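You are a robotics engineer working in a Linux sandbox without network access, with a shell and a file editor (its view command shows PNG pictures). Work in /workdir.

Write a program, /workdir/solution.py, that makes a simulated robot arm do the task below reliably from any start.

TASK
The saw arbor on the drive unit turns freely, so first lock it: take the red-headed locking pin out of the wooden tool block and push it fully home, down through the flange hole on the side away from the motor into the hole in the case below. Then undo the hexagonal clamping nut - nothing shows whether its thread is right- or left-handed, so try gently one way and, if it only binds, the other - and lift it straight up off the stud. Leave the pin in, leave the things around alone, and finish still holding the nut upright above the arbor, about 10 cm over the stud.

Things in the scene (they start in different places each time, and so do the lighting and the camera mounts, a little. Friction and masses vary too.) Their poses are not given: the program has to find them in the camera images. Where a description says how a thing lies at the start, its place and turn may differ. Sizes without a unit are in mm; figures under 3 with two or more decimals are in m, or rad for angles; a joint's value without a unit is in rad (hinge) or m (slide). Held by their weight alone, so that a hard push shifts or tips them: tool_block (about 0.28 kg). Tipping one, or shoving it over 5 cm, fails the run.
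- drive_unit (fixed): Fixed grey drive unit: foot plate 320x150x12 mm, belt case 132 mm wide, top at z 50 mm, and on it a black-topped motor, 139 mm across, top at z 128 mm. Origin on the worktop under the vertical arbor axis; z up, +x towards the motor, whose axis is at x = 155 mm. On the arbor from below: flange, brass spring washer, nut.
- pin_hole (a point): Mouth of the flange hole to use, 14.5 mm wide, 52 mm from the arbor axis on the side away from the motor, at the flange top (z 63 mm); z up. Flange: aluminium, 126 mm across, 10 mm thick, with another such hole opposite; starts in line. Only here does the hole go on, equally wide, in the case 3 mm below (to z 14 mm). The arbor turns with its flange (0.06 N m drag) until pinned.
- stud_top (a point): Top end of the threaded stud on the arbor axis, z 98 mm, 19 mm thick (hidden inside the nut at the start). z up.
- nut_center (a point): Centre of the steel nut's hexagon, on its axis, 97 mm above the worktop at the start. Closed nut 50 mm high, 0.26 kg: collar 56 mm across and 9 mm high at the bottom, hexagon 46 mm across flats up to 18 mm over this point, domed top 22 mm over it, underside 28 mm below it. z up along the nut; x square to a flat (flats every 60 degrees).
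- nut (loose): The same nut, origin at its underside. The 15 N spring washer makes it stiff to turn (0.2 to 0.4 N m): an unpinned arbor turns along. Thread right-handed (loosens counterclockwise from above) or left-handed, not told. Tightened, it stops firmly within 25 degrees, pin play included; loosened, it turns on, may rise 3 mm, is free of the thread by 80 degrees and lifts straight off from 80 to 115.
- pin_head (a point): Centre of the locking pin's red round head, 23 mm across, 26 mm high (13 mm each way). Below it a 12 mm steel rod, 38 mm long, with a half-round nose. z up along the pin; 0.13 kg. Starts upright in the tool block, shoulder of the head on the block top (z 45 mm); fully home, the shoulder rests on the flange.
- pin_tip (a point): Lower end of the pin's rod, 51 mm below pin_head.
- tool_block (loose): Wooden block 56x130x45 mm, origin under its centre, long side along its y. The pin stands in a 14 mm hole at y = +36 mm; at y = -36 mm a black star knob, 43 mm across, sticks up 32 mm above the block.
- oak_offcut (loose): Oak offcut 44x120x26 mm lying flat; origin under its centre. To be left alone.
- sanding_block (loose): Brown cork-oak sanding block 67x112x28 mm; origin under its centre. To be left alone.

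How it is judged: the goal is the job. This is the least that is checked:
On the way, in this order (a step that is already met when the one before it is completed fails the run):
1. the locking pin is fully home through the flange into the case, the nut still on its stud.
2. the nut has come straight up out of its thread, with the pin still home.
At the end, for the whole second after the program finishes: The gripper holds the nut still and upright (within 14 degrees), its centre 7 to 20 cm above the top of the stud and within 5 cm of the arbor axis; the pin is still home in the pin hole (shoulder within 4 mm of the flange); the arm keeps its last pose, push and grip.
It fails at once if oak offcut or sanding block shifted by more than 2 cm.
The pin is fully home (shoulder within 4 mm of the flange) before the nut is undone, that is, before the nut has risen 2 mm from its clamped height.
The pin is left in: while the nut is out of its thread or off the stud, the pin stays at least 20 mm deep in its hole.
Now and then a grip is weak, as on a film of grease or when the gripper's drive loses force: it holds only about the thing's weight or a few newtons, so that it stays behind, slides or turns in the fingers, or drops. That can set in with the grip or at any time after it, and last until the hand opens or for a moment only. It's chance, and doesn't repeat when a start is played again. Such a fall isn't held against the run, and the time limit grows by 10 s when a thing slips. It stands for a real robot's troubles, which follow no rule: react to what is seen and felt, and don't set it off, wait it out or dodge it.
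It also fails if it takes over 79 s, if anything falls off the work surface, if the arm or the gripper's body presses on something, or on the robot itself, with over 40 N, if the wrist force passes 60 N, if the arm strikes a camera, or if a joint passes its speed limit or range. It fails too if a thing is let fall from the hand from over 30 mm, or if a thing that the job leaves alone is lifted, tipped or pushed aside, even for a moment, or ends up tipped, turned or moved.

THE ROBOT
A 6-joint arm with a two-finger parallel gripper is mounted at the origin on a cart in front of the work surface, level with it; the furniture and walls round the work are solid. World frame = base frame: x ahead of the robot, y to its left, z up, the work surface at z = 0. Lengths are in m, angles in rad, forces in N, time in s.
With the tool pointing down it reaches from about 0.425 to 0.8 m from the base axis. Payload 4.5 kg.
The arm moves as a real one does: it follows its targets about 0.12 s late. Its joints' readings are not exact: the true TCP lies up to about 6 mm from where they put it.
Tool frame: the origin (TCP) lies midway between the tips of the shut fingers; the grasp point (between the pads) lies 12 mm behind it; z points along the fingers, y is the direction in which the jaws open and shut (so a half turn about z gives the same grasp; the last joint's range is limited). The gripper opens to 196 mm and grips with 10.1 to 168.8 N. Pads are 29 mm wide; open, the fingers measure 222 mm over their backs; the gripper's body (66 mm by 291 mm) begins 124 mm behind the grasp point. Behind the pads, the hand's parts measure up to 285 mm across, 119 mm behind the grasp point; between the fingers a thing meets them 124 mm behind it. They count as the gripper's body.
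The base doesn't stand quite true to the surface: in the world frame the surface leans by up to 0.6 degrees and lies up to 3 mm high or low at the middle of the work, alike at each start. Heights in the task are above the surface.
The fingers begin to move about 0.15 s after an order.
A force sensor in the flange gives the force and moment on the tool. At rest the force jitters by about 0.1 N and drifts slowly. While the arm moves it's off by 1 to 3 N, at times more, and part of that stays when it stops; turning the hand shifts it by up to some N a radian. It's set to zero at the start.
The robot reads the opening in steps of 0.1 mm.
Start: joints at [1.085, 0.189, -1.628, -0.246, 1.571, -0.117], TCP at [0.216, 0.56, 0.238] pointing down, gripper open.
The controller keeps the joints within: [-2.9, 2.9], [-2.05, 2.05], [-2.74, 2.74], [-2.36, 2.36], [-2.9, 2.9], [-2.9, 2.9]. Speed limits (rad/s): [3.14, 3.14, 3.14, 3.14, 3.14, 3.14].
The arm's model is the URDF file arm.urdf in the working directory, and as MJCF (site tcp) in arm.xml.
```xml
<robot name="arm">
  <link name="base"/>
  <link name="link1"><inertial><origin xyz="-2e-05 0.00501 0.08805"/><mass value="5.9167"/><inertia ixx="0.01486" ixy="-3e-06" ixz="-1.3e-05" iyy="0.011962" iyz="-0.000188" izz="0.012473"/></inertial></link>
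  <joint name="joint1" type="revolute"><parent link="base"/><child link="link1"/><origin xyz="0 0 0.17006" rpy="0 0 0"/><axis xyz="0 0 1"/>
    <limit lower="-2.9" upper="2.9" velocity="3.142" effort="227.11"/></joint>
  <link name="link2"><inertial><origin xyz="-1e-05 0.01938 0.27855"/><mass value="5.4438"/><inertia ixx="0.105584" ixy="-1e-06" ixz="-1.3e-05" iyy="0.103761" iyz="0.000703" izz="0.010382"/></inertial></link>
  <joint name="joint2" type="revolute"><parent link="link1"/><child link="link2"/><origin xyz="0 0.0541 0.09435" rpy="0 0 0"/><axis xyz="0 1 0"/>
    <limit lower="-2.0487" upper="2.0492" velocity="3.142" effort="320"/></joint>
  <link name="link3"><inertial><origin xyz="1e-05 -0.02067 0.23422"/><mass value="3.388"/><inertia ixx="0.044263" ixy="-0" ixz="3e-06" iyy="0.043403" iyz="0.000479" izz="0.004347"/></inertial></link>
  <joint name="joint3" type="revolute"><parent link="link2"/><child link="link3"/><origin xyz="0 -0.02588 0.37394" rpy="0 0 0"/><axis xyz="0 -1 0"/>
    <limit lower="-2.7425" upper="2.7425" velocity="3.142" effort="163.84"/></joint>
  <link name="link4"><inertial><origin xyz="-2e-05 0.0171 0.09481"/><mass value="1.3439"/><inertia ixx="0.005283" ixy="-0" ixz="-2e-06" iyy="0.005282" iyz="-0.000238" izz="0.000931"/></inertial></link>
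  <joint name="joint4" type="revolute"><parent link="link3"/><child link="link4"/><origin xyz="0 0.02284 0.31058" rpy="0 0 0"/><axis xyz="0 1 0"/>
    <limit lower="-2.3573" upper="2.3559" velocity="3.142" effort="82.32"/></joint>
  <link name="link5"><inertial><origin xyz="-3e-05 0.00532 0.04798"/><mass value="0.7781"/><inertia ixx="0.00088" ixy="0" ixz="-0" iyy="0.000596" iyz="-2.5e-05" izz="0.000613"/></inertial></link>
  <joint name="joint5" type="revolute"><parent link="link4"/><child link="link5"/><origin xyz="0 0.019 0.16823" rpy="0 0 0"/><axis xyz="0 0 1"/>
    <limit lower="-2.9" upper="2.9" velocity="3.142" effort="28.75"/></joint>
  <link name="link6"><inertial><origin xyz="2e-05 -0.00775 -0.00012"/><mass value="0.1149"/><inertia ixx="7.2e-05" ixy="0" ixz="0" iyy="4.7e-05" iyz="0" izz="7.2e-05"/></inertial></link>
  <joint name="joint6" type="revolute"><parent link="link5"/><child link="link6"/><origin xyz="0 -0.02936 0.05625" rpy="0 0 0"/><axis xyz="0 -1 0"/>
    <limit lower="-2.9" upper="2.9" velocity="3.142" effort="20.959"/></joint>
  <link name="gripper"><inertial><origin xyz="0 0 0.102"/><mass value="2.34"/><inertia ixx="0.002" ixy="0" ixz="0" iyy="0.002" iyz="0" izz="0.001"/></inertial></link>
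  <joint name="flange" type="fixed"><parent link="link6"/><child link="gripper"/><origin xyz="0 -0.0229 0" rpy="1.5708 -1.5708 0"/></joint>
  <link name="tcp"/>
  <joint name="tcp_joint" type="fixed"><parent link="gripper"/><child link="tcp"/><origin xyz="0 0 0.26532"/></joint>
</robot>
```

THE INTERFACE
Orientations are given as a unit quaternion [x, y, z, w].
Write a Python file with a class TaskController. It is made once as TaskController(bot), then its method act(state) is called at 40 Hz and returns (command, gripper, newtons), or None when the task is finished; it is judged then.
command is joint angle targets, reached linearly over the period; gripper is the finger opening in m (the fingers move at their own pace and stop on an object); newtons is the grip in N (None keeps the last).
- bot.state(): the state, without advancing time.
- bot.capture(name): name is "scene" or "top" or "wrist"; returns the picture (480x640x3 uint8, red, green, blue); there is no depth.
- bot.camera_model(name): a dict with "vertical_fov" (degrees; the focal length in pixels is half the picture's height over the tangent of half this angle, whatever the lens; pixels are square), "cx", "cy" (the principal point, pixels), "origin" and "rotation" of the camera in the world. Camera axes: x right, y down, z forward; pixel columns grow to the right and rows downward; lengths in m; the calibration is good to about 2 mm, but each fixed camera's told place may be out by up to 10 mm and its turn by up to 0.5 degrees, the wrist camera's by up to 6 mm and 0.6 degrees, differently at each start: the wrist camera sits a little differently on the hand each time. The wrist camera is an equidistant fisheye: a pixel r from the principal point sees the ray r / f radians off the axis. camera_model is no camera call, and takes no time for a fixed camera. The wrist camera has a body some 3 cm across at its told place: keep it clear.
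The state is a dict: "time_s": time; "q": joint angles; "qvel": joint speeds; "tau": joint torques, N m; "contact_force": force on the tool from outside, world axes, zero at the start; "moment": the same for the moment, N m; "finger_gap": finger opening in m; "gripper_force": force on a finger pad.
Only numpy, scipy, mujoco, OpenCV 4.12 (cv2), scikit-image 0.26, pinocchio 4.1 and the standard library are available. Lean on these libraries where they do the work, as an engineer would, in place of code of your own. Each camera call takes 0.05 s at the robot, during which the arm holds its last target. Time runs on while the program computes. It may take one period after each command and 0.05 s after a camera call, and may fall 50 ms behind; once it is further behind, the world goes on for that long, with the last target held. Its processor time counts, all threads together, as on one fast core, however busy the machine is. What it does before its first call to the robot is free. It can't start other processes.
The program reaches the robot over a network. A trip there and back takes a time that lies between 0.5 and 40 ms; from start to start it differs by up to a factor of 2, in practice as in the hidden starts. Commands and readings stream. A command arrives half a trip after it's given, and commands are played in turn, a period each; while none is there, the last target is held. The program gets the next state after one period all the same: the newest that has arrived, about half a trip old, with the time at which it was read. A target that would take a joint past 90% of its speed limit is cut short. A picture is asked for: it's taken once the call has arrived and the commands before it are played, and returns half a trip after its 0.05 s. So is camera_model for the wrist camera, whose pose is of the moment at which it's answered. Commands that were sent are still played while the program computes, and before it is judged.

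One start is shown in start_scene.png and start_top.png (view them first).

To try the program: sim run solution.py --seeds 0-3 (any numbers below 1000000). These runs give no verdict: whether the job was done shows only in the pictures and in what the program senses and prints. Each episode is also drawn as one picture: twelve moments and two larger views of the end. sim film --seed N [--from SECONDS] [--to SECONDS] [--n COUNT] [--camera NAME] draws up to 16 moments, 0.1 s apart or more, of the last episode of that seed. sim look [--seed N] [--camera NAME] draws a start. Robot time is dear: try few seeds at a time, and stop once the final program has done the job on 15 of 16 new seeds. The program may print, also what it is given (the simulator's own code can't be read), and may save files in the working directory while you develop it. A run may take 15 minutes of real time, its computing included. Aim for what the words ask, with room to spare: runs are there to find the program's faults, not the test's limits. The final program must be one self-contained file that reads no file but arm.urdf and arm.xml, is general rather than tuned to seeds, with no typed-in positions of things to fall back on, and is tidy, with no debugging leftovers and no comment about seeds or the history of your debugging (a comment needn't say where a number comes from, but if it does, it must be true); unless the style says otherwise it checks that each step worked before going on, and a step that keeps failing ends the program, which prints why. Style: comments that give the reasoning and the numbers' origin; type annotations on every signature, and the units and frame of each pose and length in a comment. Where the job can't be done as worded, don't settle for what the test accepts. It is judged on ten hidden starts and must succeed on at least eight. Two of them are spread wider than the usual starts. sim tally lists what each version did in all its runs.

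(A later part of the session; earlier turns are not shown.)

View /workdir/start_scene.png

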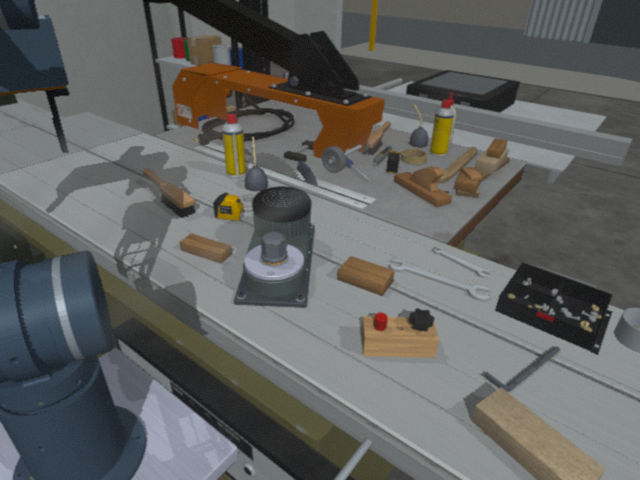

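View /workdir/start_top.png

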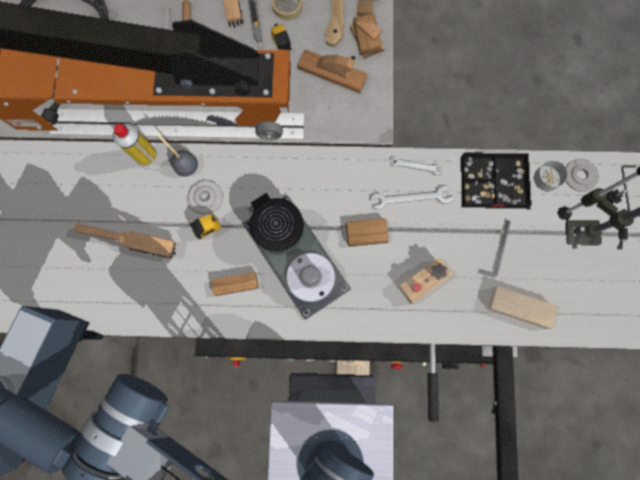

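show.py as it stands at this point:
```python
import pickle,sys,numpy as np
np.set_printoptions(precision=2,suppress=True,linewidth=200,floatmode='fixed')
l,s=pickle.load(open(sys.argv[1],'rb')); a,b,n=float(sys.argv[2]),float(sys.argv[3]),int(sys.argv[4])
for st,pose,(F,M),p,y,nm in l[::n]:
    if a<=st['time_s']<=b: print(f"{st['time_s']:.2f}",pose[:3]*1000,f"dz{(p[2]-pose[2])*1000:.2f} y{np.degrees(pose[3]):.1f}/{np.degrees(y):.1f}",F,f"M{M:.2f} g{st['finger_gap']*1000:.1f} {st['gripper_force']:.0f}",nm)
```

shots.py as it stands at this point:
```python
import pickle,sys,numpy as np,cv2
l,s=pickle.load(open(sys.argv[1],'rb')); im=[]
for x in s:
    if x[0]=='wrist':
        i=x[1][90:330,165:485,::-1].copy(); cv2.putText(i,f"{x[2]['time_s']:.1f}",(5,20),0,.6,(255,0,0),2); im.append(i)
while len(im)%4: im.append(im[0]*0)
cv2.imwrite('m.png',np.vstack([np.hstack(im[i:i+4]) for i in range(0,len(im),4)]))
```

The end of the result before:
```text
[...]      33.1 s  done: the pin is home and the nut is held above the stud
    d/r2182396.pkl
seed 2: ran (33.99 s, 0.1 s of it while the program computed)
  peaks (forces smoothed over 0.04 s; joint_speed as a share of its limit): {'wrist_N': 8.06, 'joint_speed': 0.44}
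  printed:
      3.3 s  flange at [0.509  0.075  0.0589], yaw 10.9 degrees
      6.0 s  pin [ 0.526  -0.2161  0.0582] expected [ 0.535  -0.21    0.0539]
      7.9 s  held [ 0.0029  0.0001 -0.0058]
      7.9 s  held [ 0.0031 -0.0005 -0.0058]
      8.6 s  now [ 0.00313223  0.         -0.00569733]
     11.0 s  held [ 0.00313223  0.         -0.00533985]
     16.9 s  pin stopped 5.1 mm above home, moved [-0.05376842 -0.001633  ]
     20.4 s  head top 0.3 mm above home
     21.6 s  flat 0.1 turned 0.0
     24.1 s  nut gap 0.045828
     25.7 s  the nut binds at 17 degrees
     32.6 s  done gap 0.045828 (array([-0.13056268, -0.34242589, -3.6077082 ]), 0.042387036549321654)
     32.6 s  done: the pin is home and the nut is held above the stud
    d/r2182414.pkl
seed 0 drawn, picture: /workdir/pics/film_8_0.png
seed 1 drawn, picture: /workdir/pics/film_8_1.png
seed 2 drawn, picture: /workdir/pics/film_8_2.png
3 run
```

View /workdir/pics/film_8_1.png

```bash
cd /workdir; python3 show.py d/r2182396.pkl 12 18 5;  python3 show.py d/r2182396.pkl 19.5 21 5; python3 show.py d/r2182396.pkl 24.4 35 4; python3 shots.py d/r2182396.pkl
```

View /workdir/m.png

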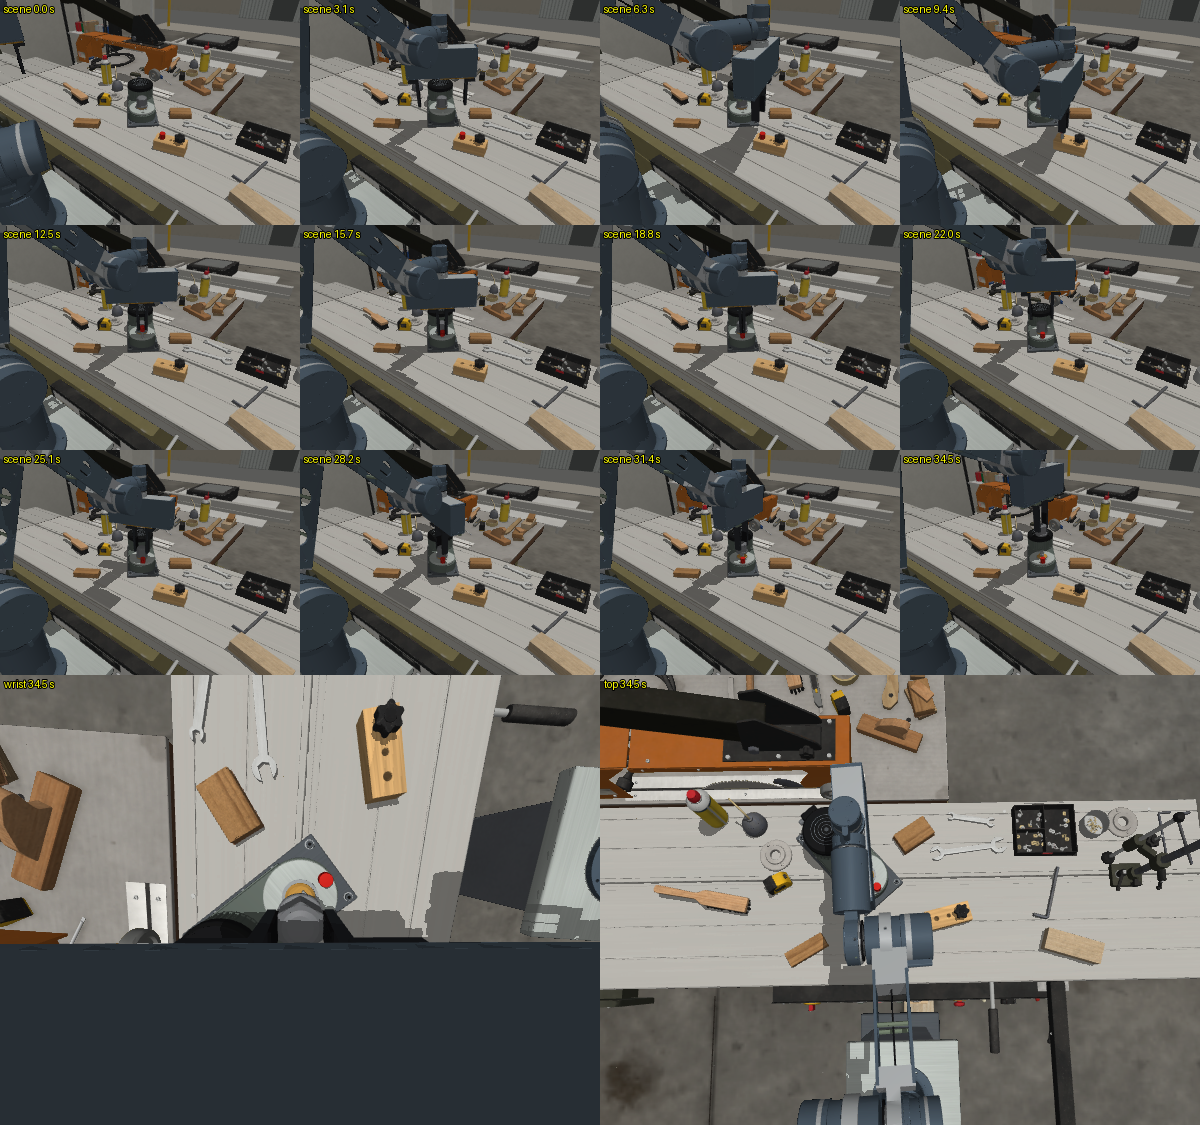

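```text
12.07 [577.37  57.20 107.78] dz0.21 y39.9/39.9 [ 0.43 -0.60 -1.29] M0.03 g22.1 30 lock_arbor/insert_pin/tare/wait
12.19 [577.37  57.20 107.28] dz0.56 y39.9/39.9 [-0.29  0.15 -0.03] M0.01 g22.1 30 lock_arbor/insert_pin/press
12.32 [577.37  57.20 106.78] dz0.60 y39.9/39.9 [-0.02  0.21  0.08] M-0.00 g22.1 30 lock_arbor/insert_pin/press
12.44 [577.37  57.20 106.28] dz0.57 y39.9/39.9 [ 0.11 -0.15  0.27] M0.00 g22.1 30 lock_arbor/insert_pin/press
12.57 [577.37  57.20 105.78] dz0.55 y39.9/39.9 [-0.24  0.29  0.47] M0.00 g22.1 30 lock_arbor/insert_pin/press
12.69 [577.37  57.20 105.28] dz0.55 y39.9/39.9 [-0.32  0.45  0.66] M0.01 g22.1 30 lock_arbor/insert_pin/press
12.82 [577.37  57.20 104.78] dz0.55 y39.9/39.9 [-0.28  0.38  0.56] M0.01 g22.1 30 lock_arbor/insert_pin/press
12.94 [577.37  57.20 104.28] dz0.55 y39.9/39.9 [-0.06  0.35  0.45] M0.01 g22.1 30 lock_arbor/insert_pin/press
13.07 [577.37  57.20 103.78] dz0.55 y39.9/39.9 [-0.08  0.19  0.44] M0.01 g22.1 30 lock_arbor/insert_pin/press
13.19 [577.37  57.20 103.28] dz0.55 y39.9/39.9 [-0.19  0.55  0.50] M0.01 g22.1 30 lock_arbor/insert_pin/press
13.32 [577.37  57.20 102.78] dz0.55 y39.9/39.9 [-0.05  0.69  0.41] M0.00 g22.1 30 lock_arbor/insert_pin/press
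13.44 [577.37  57.20 102.28] dz0.55 y39.9/39.9 [-0.18  0.31  0.26] M0.01 g22.1 30 lock_arbor/insert_pin/press
13.57 [577.37  57.20 101.78] dz0.55 y39.9/39.9 [-0.00  0.54  0.56] M-0.00 g22.1 30 lock_arbor/insert_pin/press
13.69 [577.37  57.20 101.28] dz0.55 y39.9/39.9 [0.21 0.43 0.29] M0.01 g22.1 30 lock_arbor/insert_pin/press
13.82 [577.37  57.20 100.78] dz0.55 y39.9/39.9 [ 0.27  0.57 -0.01] M0.01 g22.1 30 lock_arbor/insert_pin/press
13.94 [577.37  57.20 100.28] dz0.55 y39.9/39.9 [ 0.10  0.56 -0.04] M0.00 g22.1 30 lock_arbor/insert_pin/press
14.07 [577.37  57.20  99.78] dz0.55 y39.9/39.9 [0.03 0.35 0.21] M0.01 g22.1 30 lock_arbor/insert_pin/press
14.19 [577.37  57.20  98.28] dz1.45 y39.9/39.9 [0.06 0.40 0.70] M0.01 g22.1 30 lock_arbor/insert_pin/press
14.32 [577.37  57.20  96.78] dz1.65 y39.9/39.9 [-0.07  0.58  0.35] M0.01 g22.1 30 lock_arbor/insert_pin/press
14.44 [577.37  57.20  95.28] dz1.63 y39.9/39.9 [-0.36  0.46 -0.27] M0.01 g22.1 30 lock_arbor/insert_pin/press
14.57 [577.37  57.20  93.78] dz1.64 y39.9/39.9 [-0.39  0.65  0.13] M0.02 g22.1 30 lock_arbor/insert_pin/press
14.69 [577.37  57.20  92.28] dz1.64 y39.9/39.9 [0.02 0.48 0.17] M0.01 g22.1 30 lock_arbor/insert_pin/press
14.82 [577.37  57.20  90.78] dz1.65 y39.9/39.9 [0.15 0.24 0.12] M0.00 g22.1 30 lock_arbor/insert_pin/press
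14.94 [577.37  57.20  89.28] dz1.65 y39.9/39.9 [-0.18  0.57  0.02] M0.01 g22.1 30 lock_arbor/insert_pin/press
15.07 [577.37  57.20  87.78] dz1.65 y39.9/39.9 [-0.02  0.08  0.35] M0.01 g22.1 30 lock_arbor/insert_pin/press
15.19 [577.37  57.20  86.28] dz1.65 y39.9/39.9 [-0.29  0.02  0.14] M0.00 g22.1 30 lock_arbor/insert_pin/press
15.32 [577.37  57.20  84.78] dz1.66 y39.9/39.9 [-0.13  0.61 -0.10] M0.01 g22.1 30 lock_arbor/insert_pin/press
15.44 [577.37  57.20  83.28] dz1.65 y39.9/39.9 [0.17 0.09 0.45] M0.01 g22.1 30 lock_arbor/insert_pin/press
15.57 [577.37  57.20  81.78] dz1.66 y39.9/39.9 [-0.04  0.34 -0.01] M0.00 g22.1 30 lock_arbor/insert_pin/press
15.69 [577.37  57.20  80.28] dz1.66 y39.9/39.9 [-0.28  0.24 -0.25] M0.01 g22.1 30 lock_arbor/insert_pin/press
15.82 [577.37  57.20  78.78] dz1.66 y39.9/39.9 [ 0.03  0.51 -0.28] M0.00 g22.1 30 lock_arbor/insert_pin/press
15.94 [577.37  57.20  77.28] dz1.65 y39.9/39.9 [-0.10  0.45 -0.04] M0.00 g22.1 30 lock_arbor/insert_pin/press
16.07 [577.37  57.20  75.78] dz1.66 y39.9/39.9 [-0.44  0.24 -0.05] M0.00 g22.1 30 lock_arbor/insert_pin/press
16.19 [577.37  57.20  74.28] dz1.66 y39.9/39.9 [-0.27  0.29  0.20] M0.00 g22.1 30 lock_arbor/insert_pin/press
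16.32 [577.37  57.20  72.78] dz1.65 y39.9/39.9 [-0.11  0.75  0.34] M0.01 g22.1 30 lock_arbor/insert_pin/press
16.44 [577.37  57.20  72.08] dz0.89 y39.9/39.9 [-0.10  0.43  0.01] M0.00 g22.1 30 lock_arbor/insert_pin/press
16.57 [577.37  57.20  71.58] dz0.56 y39.9/39.9 [-0.48  0.24  0.12] M0.00 g22.1 30 lock_arbor/insert_pin/press
16.69 [577.37  57.20  71.08] dz0.57 y39.9/39.9 [0.08 0.27 0.35] M0.00 g22.1 30 lock_arbor/insert_pin/press
16.82 [577.37  57.20  70.58] dz0.57 y39.9/39.9 [-0.47  0.33  0.40] M0.01 g22.1 30 lock_arbor/insert_pin/press
16.94 [577.37  57.20  70.21] dz0.76 y39.9/39.9 [-0.71  0.54  3.24] M-0.00 g22.1 30 lock_arbor/insert_pin/press
17.07 [577.36  57.20  70.11] dz0.83 y39.9/39.9 [-1.81  0.17  5.94] M0.01 g22.1 30 lock_arbor/insert_pin/press
17.19 [577.33  57.20  70.06] dz0.86 y39.9/39.9 [-2.20  0.11  7.44] M0.01 g22.1 30 lock_arbor/insert_pin/press
17.32 [577.30  57.20  70.03] dz0.89 y39.9/39.9 [-2.25  0.16  7.92] M0.02 g22.1 30 lock_arbor/insert_pin/press
17.44 [577.29  57.20  71.42] dz-0.51 y39.9/39.9 [-2.19  0.18  8.28] M0.02 g22.1 30 lock_arbor/insert_pin/fingers
17.57 [577.29  57.20  71.42] dz-0.84 y39.9/39.9 [0.06 0.49 3.13] M0.01 g26.9 0 lock_arbor/insert_pin/fingers
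17.69 [577.29  57.20  71.42] dz-1.15 y39.9/39.9 [-0.13  0.62  0.80] M0.00 g38.9 0 lock_arbor/insert_pin/fingers
17.82 [577.29  57.20  71.42] dz-0.81 y39.9/39.9 [-0.14  0.48  0.93] M0.01 g39.9 0 lock_arbor/insert_pin/fingers
17.94 [578.20  57.94  78.08] dz-7.09 y39.9/39.9 [0.13 0.61 0.89] M0.01 g39.9 0 lock_arbor/seat_pin/move/follow
19.57 [579.92  59.34  88.13] dz1.00 y39.9/39.9 [ 0.04 -0.32  0.27] M-0.00 g0.4 0 lock_arbor/seat_pin/press
19.69 [579.92  59.34  87.63] dz0.76 y39.9/39.9 [-0.23 -0.29  0.63] M0.00 g0.4 0 lock_arbor/seat_pin/press
19.82 [579.92  59.34  87.13] dz0.64 y39.9/39.9 [-0.01 -0.11  0.14] M-0.00 g0.4 0 lock_arbor/seat_pin/press
19.94 [579.92  59.34  86.63] dz0.59 y39.9/39.9 [-0.02  0.09  0.32] M-0.00 g0.4 0 lock_arbor/seat_pin/press
20.07 [579.92  59.34  86.13] dz0.57 y39.9/39.9 [-0.39 -0.07  0.66] M0.00 g0.4 0 lock_arbor/seat_pin/press
20.19 [579.92  59.34  85.63] dz0.56 y39.9/39.9 [-0.27  0.11  0.33] M-0.00 g0.4 0 lock_arbor/seat_pin/press
20.32 [579.92  59.34  85.13] dz0.56 y39.9/39.9 [-0.04  0.28  0.26] M-0.00 g0.4 0 lock_arbor/seat_pin/press
20.44 [579.92  59.34  84.63] dz0.55 y39.9/39.9 [0.30 0.25 0.46] M0.01 g0.4 0 lock_arbor/seat_pin/press
20.57 [579.92  59.34  84.21] dz0.72 y39.9/39.9 [-0.95  0.20  3.12] M-0.00 g0.4 2 lock_arbor/seat_pin/press
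20.69 [579.92  59.34  84.13] dz0.76 y39.9/39.9 [-1.45 -0.03  5.79] M0.00 g0.4 3 lock_arbor/seat_pin/press
20.82 [579.92  59.34  84.09] dz0.79 y39.9/39.9 [-1.66 -0.11  7.05] M-0.01 g0.4 3 lock_arbor/seat_pin/press
20.94 [579.92  59.34  84.14] dz0.74 y39.9/39.9 [-1.96 -0.12  6.95] M0.00 g0.4 3 lock_arbor/seat_pin/move_z/move/follow
24.42 [619.79  92.72  90.63] dz0.03 y11.0/11.0 [ 0.52  0.84 -0.35] M-0.05 g45.8 60 remove_nut/grip_nut/fingers
24.52 [619.79  92.72  90.63] dz0.03 y11.0/11.0 [ 0.43  0.91 -0.42] M-0.06 g45.8 60 remove_nut/grip_nut/fingers
24.62 [619.79  92.72  90.63] dz0.03 y11.3/11.0 [ 0.42  0.62 -0.58] M-0.05 g45.8 60 remove_nut/turn_nut
24.72 [619.79  92.72  90.62] dz0.04 y12.4/11.1 [ 0.44  0.86 -0.44] M-0.07 g45.8 60 remove_nut/turn_nut
24.82 [619.79  92.72  90.61] dz0.05 y13.6/12.0 [ 0.70  0.58 -0.45] M-0.06 g45.8 60 remove_nut/turn_nut
24.92 [619.79  92.72  90.60] dz0.05 y14.7/13.1 [ 0.34  0.36 -0.16] M-0.07 g45.8 60 remove_nut/turn_nut
25.02 [619.79  92.72  90.59] dz0.05 y15.9/14.3 [ 0.89  0.03 -0.62] M-0.08 g45.8 60 remove_nut/turn_nut
25.12 [619.80  92.72  90.58] dz0.02 y17.0/15.4 [ 1.53 -0.26 -0.54] M-0.09 g45.8 60 remove_nut/turn_nut
25.22 [619.81  92.72  90.57] dz-0.02 y18.2/16.6 [ 1.44  0.07 -0.79] M-0.10 g45.8 60 remove_nut/turn_nut
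25.32 [619.82  92.72  90.55] dz-0.06 y19.3/17.7 [ 1.53  0.24 -0.90] M-0.09 g45.8 60 remove_nut/turn_nut
25.42 [619.82  92.72  90.53] dz-0.09 y20.5/18.9 [ 0.47  0.49 -1.33] M-0.10 g45.8 60 remove_nut/turn_nut
25.52 [619.82  92.72  90.50] dz-0.09 y21.6/20.0 [ 0.39  0.16 -1.51] M-0.10 g45.8 60 remove_nut/turn_nut
25.62 [619.82  92.72  90.46] dz-0.04 y22.7/21.2 [ 1.55  0.26 -2.41] M-0.12 g45.8 60 remove_nut/turn_nut
25.72 [619.85  92.72  90.40] dz-0.00 y23.9/22.3 [ 2.79 -0.05 -2.96] M-0.15 g45.8 60 remove_nut/turn_nut
25.82 [619.88  92.72  90.35] dz0.04 y25.0/23.4 [ 2.42  0.01 -2.66] M-0.22 g45.8 60 remove_nut/turn_nut
25.92 [619.92  92.72  90.30] dz0.05 y26.2/24.6 [ 2.94  0.34 -2.65] M-0.31 g45.8 60 remove_nut/turn_nut
26.02 [619.95  92.72  90.26] dz0.06 y27.3/25.7 [ 2.48  0.06 -1.55] M-0.44 g45.8 60 remove_nut/turn_nut
26.12 [619.98  92.72  90.24] dz0.06 y28.5/26.9 [ 2.56  0.05 -0.95] M-0.60 g45.8 60 remove_nut/turn_nut
26.22 [620.00  92.73  90.23] dz0.05 y27.3/28.0 [ 1.66  0.83 -0.21] M-0.78 g45.8 60 remove_nut/turn_nut
26.32 [620.02  92.74  90.23] dz0.02 y24.4/28.0 [1.90 1.23 0.58] M-0.56 g45.8 60 remove_nut/turn_nut
26.42 [620.04  92.76  90.24] dz-0.01 y21.5/25.6 [1.32 1.62 0.49] M-0.15 g45.8 60 remove_nut/turn_nut
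26.52 [620.06  92.78  90.25] dz-0.03 y18.7/22.8 [1.38 1.53 0.89] M0.00 g45.8 60 remove_nut/turn_nut
26.62 [620.06  92.78  90.30] dz-0.04 y15.8/20.0 [0.01 0.25 2.39] M0.05 g45.8 60 remove_nut/turn_nut
26.72 [620.06  92.78  90.36] dz-0.05 y13.0/17.1 [-0.65 -0.21  3.78] M0.07 g45.8 60 remove_nut/turn_nut
26.82 [620.06  92.78  90.45] dz-0.04 y10.1/14.3 [-0.58 -0.62  4.77] M0.05 g45.8 60 remove_nut/turn_nut
26.92 [620.06  92.78  90.55] dz-0.04 y7.2/11.4 [-0.62 -0.26  5.03] M0.05 g45.8 60 remove_nut/turn_nut
27.02 [620.06  92.78  90.65] dz-0.06 y4.4/8.5 [-0.06 -0.00  5.01] M0.04 g45.8 60 remove_nut/turn_nut
27.12 [620.06  92.78  90.76] dz-0.08 y1.5/5.7 [-0.28 -0.47  5.30] M0.04 g45.8 60 remove_nut/turn_nut
27.22 [620.06  92.78  90.86] dz-0.09 y-1.4/2.8 [-0.10 -0.55  5.46] M0.04 g45.8 60 remove_nut/turn_nut
27.32 [620.06  92.78  90.98] dz-0.11 y-4.2/-0.1 [-0.27 -0.46  5.68] M0.03 g45.8 60 remove_nut/turn_nut
27.42 [620.06  92.78  91.09] dz-0.14 y-7.1/-2.9 [-0.23 -0.37  6.04] M0.03 g45.8 60 remove_nut/turn_nut
27.52 [620.06  92.78  91.21] dz-0.21 y-10.0/-5.8 [-0.24 -0.83  6.03] M0.02 g45.8 60 remove_nut/turn_nut
27.62 [620.06  92.78  91.34] dz-0.30 y-12.8/-8.6 [ 0.23 -0.47  6.42] M0.02 g45.8 60 remove_nut/turn_nut
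27.72 [620.06  92.78  91.47] dz-0.37 y-15.7/-11.5 [ 0.27 -0.61  6.49] M0.02 g45.8 60 remove_nut/turn_nut
27.82 [620.06  92.78  91.59] dz-0.40 y-18.6/-14.4 [-0.20 -0.60  6.43] M0.01 g45.8 60 remove_nut/turn_nut
27.92 [620.06  92.78  91.71] dz-0.43 y-21.4/-17.2 [-0.15 -0.47  5.45] M0.01 g45.8 60 remove_nut/turn_nut
28.02 [620.06  92.78  91.82] dz-0.46 y-24.3/-20.1 [ 0.36 -0.40  5.61] M0.01 g45.8 60 remove_nut/turn_nut
28.12 [620.06  92.78  91.94] dz-0.50 y-27.2/-23.0 [ 0.76 -0.56  5.65] M-0.00 g45.8 60 remove_nut/turn_nut
28.22 [620.06  92.78  92.04] dz-0.54 y-30.0/-25.8 [0.24 0.06 5.17] M-0.01 g45.8 60 remove_nut/turn_nut
28.32 [620.06  92.77  92.15] dz-0.58 y-32.9/-28.7 [ 0.55 -1.21  5.14] M-0.01 g45.8 60 remove_nut/turn_nut
28.42 [620.06  92.77  92.25] dz-0.60 y-35.7/-31.6 [ 0.57 -1.39  4.87] M-0.02 g45.8 60 remove_nut/turn_nut
28.52 [620.07  92.76  92.35] dz-0.64 y-38.6/-34.4 [ 1.02 -1.04  5.25] M-0.03 g45.8 60 remove_nut/turn_nut
28.62 [620.07  92.75  92.44] dz-0.67 y-41.5/-37.3 [ 0.16 -1.02  4.57] M-0.03 g45.8 60 remove_nut/turn_nut
28.72 [620.07  92.75  92.53] dz-0.70 y-44.3/-40.2 [ 0.18 -0.99  4.32] M-0.02 g45.8 60 remove_nut/turn_nut
28.82 [620.07  92.75  92.62] dz-0.74 y-47.2/-43.0 [ 0.77 -0.54  4.67] M-0.04 g45.8 60 remove_nut/turn_nut
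28.92 [620.07  92.75  92.71] dz-0.77 y-50.1/-45.9 [ 0.37 -0.91  4.39] M-0.04 g45.8 60 remove_nut/turn_nut
29.02 [620.07  92.75  92.80] dz-0.79 y-52.9/-48.8 [ 0.62 -0.89  3.94] M-0.05 g45.8 60 remove_nut/turn_nut
29.12 [620.07  92.75  92.87] dz-0.81 y-55.8/-51.6 [ 0.77 -0.69  3.37] M-0.04 g45.8 60 remove_nut/turn_nut
29.22 [620.07  92.75  92.94] dz-0.83 y-58.7/-54.5 [-0.10 -0.46  3.52] M-0.06 g45.8 60 remove_nut/turn_nut
29.32 [620.07  92.75  93.00] dz-0.85 y-61.5/-57.3 [-0.07 -1.30  3.39] M-0.07 g45.8 60 remove_nut/turn_nut
29.42 [620.07  92.74  93.07] dz-0.89 y-64.4/-60.2 [ 0.33 -0.26  3.51] M-0.07 g45.8 60 remove_nut/turn_nut
29.52 [620.07  92.74  93.14] dz-0.91 y-67.3/-63.1 [ 0.34 -0.68  3.12] M-0.07 g45.8 60 remove_nut/turn_nut
29.62 [620.08  92.74  93.20] dz-0.93 y-70.1/-65.9 [ 0.97 -1.05  3.06] M-0.06 g45.8 60 remove_nut/turn_nut
29.72 [620.08  92.74  93.26] dz-0.96 y-73.0/-68.8 [ 0.76 -0.68  3.05] M-0.08 g45.8 60 remove_nut/turn_nut
29.82 [620.08  92.74  93.32] dz-0.98 y-75.9/-71.7 [-0.19 -0.78  2.74] M-0.09 g45.8 60 remove_nut/turn_nut
29.92 [620.08  92.74  93.38] dz-1.01 y-78.7/-74.5 [ 0.57 -1.10  3.54] M-0.09 g45.8 60 remove_nut/turn_nut
30.02 [620.08  92.73  93.45] dz-1.04 y-81.6/-77.4 [ 0.67 -0.62  2.87] M-0.09 g45.8 60 remove_nut/turn_nut
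30.12 [620.08  92.73  93.51] dz-1.05 y-84.5/-80.3 [ 0.07 -0.73  2.95] M-0.11 g45.8 60 remove_nut/turn_nut
30.22 [620.08  92.73  93.56] dz-1.08 y-87.0/-83.1 [-0.10 -0.66  2.43] M-0.09 g45.8 60 remove_nut/turn_nut
30.32 [620.08  92.73  94.11] dz-1.61 y-87.0/-85.7 [ 0.28 -0.86  2.93] M-0.12 g45.8 60 remove_nut/lift_nut
30.42 [620.08  92.73  96.11] dz-3.18 y-87.0/-86.6 [ 1.02 -0.43  1.57] M-0.12 g45.8 60 remove_nut/lift_nut
30.52 [620.09  92.73  98.11] dz-3.89 y-87.0/-86.9 [ 1.24 -0.03 -2.48] M-0.13 g45.8 60 remove_nut/lift_nut
30.62 [620.09  92.73 100.11] dz-4.23 y-87.0/-86.9 [ 0.66  0.48 -4.26] M-0.13 g45.8 60 remove_nut/lift_nut
30.72 [620.09  92.73 102.11] dz-3.63 y-87.0/-87.0 [ 0.05  0.36 -3.74] M-0.14 g45.8 60 remove_nut/lift_nut
30.82 [620.09  92.73 104.11] dz-3.23 y-87.0/-87.0 [-0.32 -0.29 -3.79] M-0.13 g45.8 60 remove_nut/lift_nut
30.92 [620.09  92.73 106.11] dz-3.02 y-87.0/-87.0 [ 0.21 -0.37 -3.74] M-0.14 g45.8 60 remove_nut/lift_nut
31.02 [620.09  92.73 108.11] dz-2.90 y-87.0/-87.0 [ 0.38 -0.48 -4.23] M-0.13 g45.8 60 remove_nut/lift_nut
31.12 [620.09  92.73 110.11] dz-2.84 y-87.0/-87.0 [ 0.31  0.07 -4.08] M-0.12 g45.8 60 remove_nut/lift_nut
31.22 [620.09  92.73 112.11] dz-2.81 y-87.0/-87.0 [ 0.08  0.12 -3.92] M-0.13 g45.8 60 remove_nut/lift_nut
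31.32 [620.09  92.73 114.11] dz-2.79 y-87.0/-87.0 [ 0.18  0.04 -3.72] M-0.13 g45.8 60 remove_nut/lift_nut
31.42 [620.09  92.73 116.11] dz-2.77 y-87.0/-87.0 [ 0.14  0.10 -3.50] M-0.12 g45.8 60 remove_nut/lift_nut
31.52 [620.09  92.73 118.11] dz-2.77 y-87.0/-87.0 [-0.07 -0.09 -3.80] M-0.14 g45.8 60 remove_nut/lift_nut
31.62 [620.09  92.73 120.11] dz-2.77 y-87.0/-87.0 [ 0.04  0.11 -4.17] M-0.14 g45.8 60 remove_nut/lift_nut
31.72 [620.09  92.73 122.11] dz-2.76 y-87.0/-87.0 [-0.29 -0.23 -4.33] M-0.13 g45.8 60 remove_nut/lift_nut
31.82 [620.09  92.73 124.11] dz-2.76 y-87.0/-87.0 [-0.08 -0.23 -3.77] M-0.13 g45.8 60 remove_nut/lift_nut
31.92 [620.09  92.73 126.11] dz-2.76 y-87.0/-87.0 [ 0.15  0.14 -3.92] M-0.13 g45.8 60 remove_nut/lift_nut
32.02 [620.09  92.73 126.93] dz-1.59 y-87.0/-87.0 [-0.13  0.20 -4.01] M-0.12 g45.8 60 remove_nut/lift_nut/move_z/move/follow
32.12 [620.09  92.73 129.99] dz-3.31 y-87.0/-87.0 [ 0.22  0.07 -4.12] M-0.14 g45.8 60 remove_nut/lift_nut/move_z/move/follow
32.22 [620.09  92.73 137.54] dz-8.83 y-87.0/-87.0 [-0.16 -0.11 -4.76] M-0.13 g45.8 60 remove_nut/lift_nut/move_z/move/follow
32.32 [620.09  92.73 149.33] dz-14.76 y-87.0/-87.0 [-0.32 -0.20 -5.10] M-0.13 g45.8 60 remove_nut/lift_nut/move_z/move/follow
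32.42 [620.09  92.73 163.74] dz-18.84 y-87.0/-87.0 [ 0.20  0.55 -5.61] M-0.13 g45.8 60 remove_nut/lift_nut/move_z/move/follow
32.52 [620.09  92.73 178.46] dz-20.11 y-87.0/-87.0 [ 0.01  0.06 -4.72] M-0.13 g45.8 60 remove_nut/lift_nut/move_z/move/follow
32.62 [620.09  92.73 191.09] dz-18.10 y-87.0/-87.0 [ 0.20 -0.23 -4.44] M-0.14 g45.8 60 remove_nut/lift_nut/move_z/move/follow
32.72 [620.09  92.73 199.78] dz-13.27 y-87.0/-87.0 [-0.08 -0.29 -3.22] M-0.13 g45.8 60 remove_nut/lift_nut/move_z/move/follow
32.82 [620.09  92.73 203.89] dz-7.07 y-87.0/-87.0 [-0.20  0.51 -2.49] M-0.14 g45.8 60 remove_nut/lift_nut/move_z/move/follow
32.92 [620.09  92.73 204.61] dz-2.10 y-87.0/-87.0 [ 0.47  0.23 -2.08] M-0.13 g45.8 60 remove_nut/lift_nut/move_z/move/follow
33.02 [620.09  92.73 204.61] dz-0.41 y-87.0/-87.0 [-0.23 -0.01 -2.73] M-0.13 g45.8 60 remove_nut/lift_nut/settle
```

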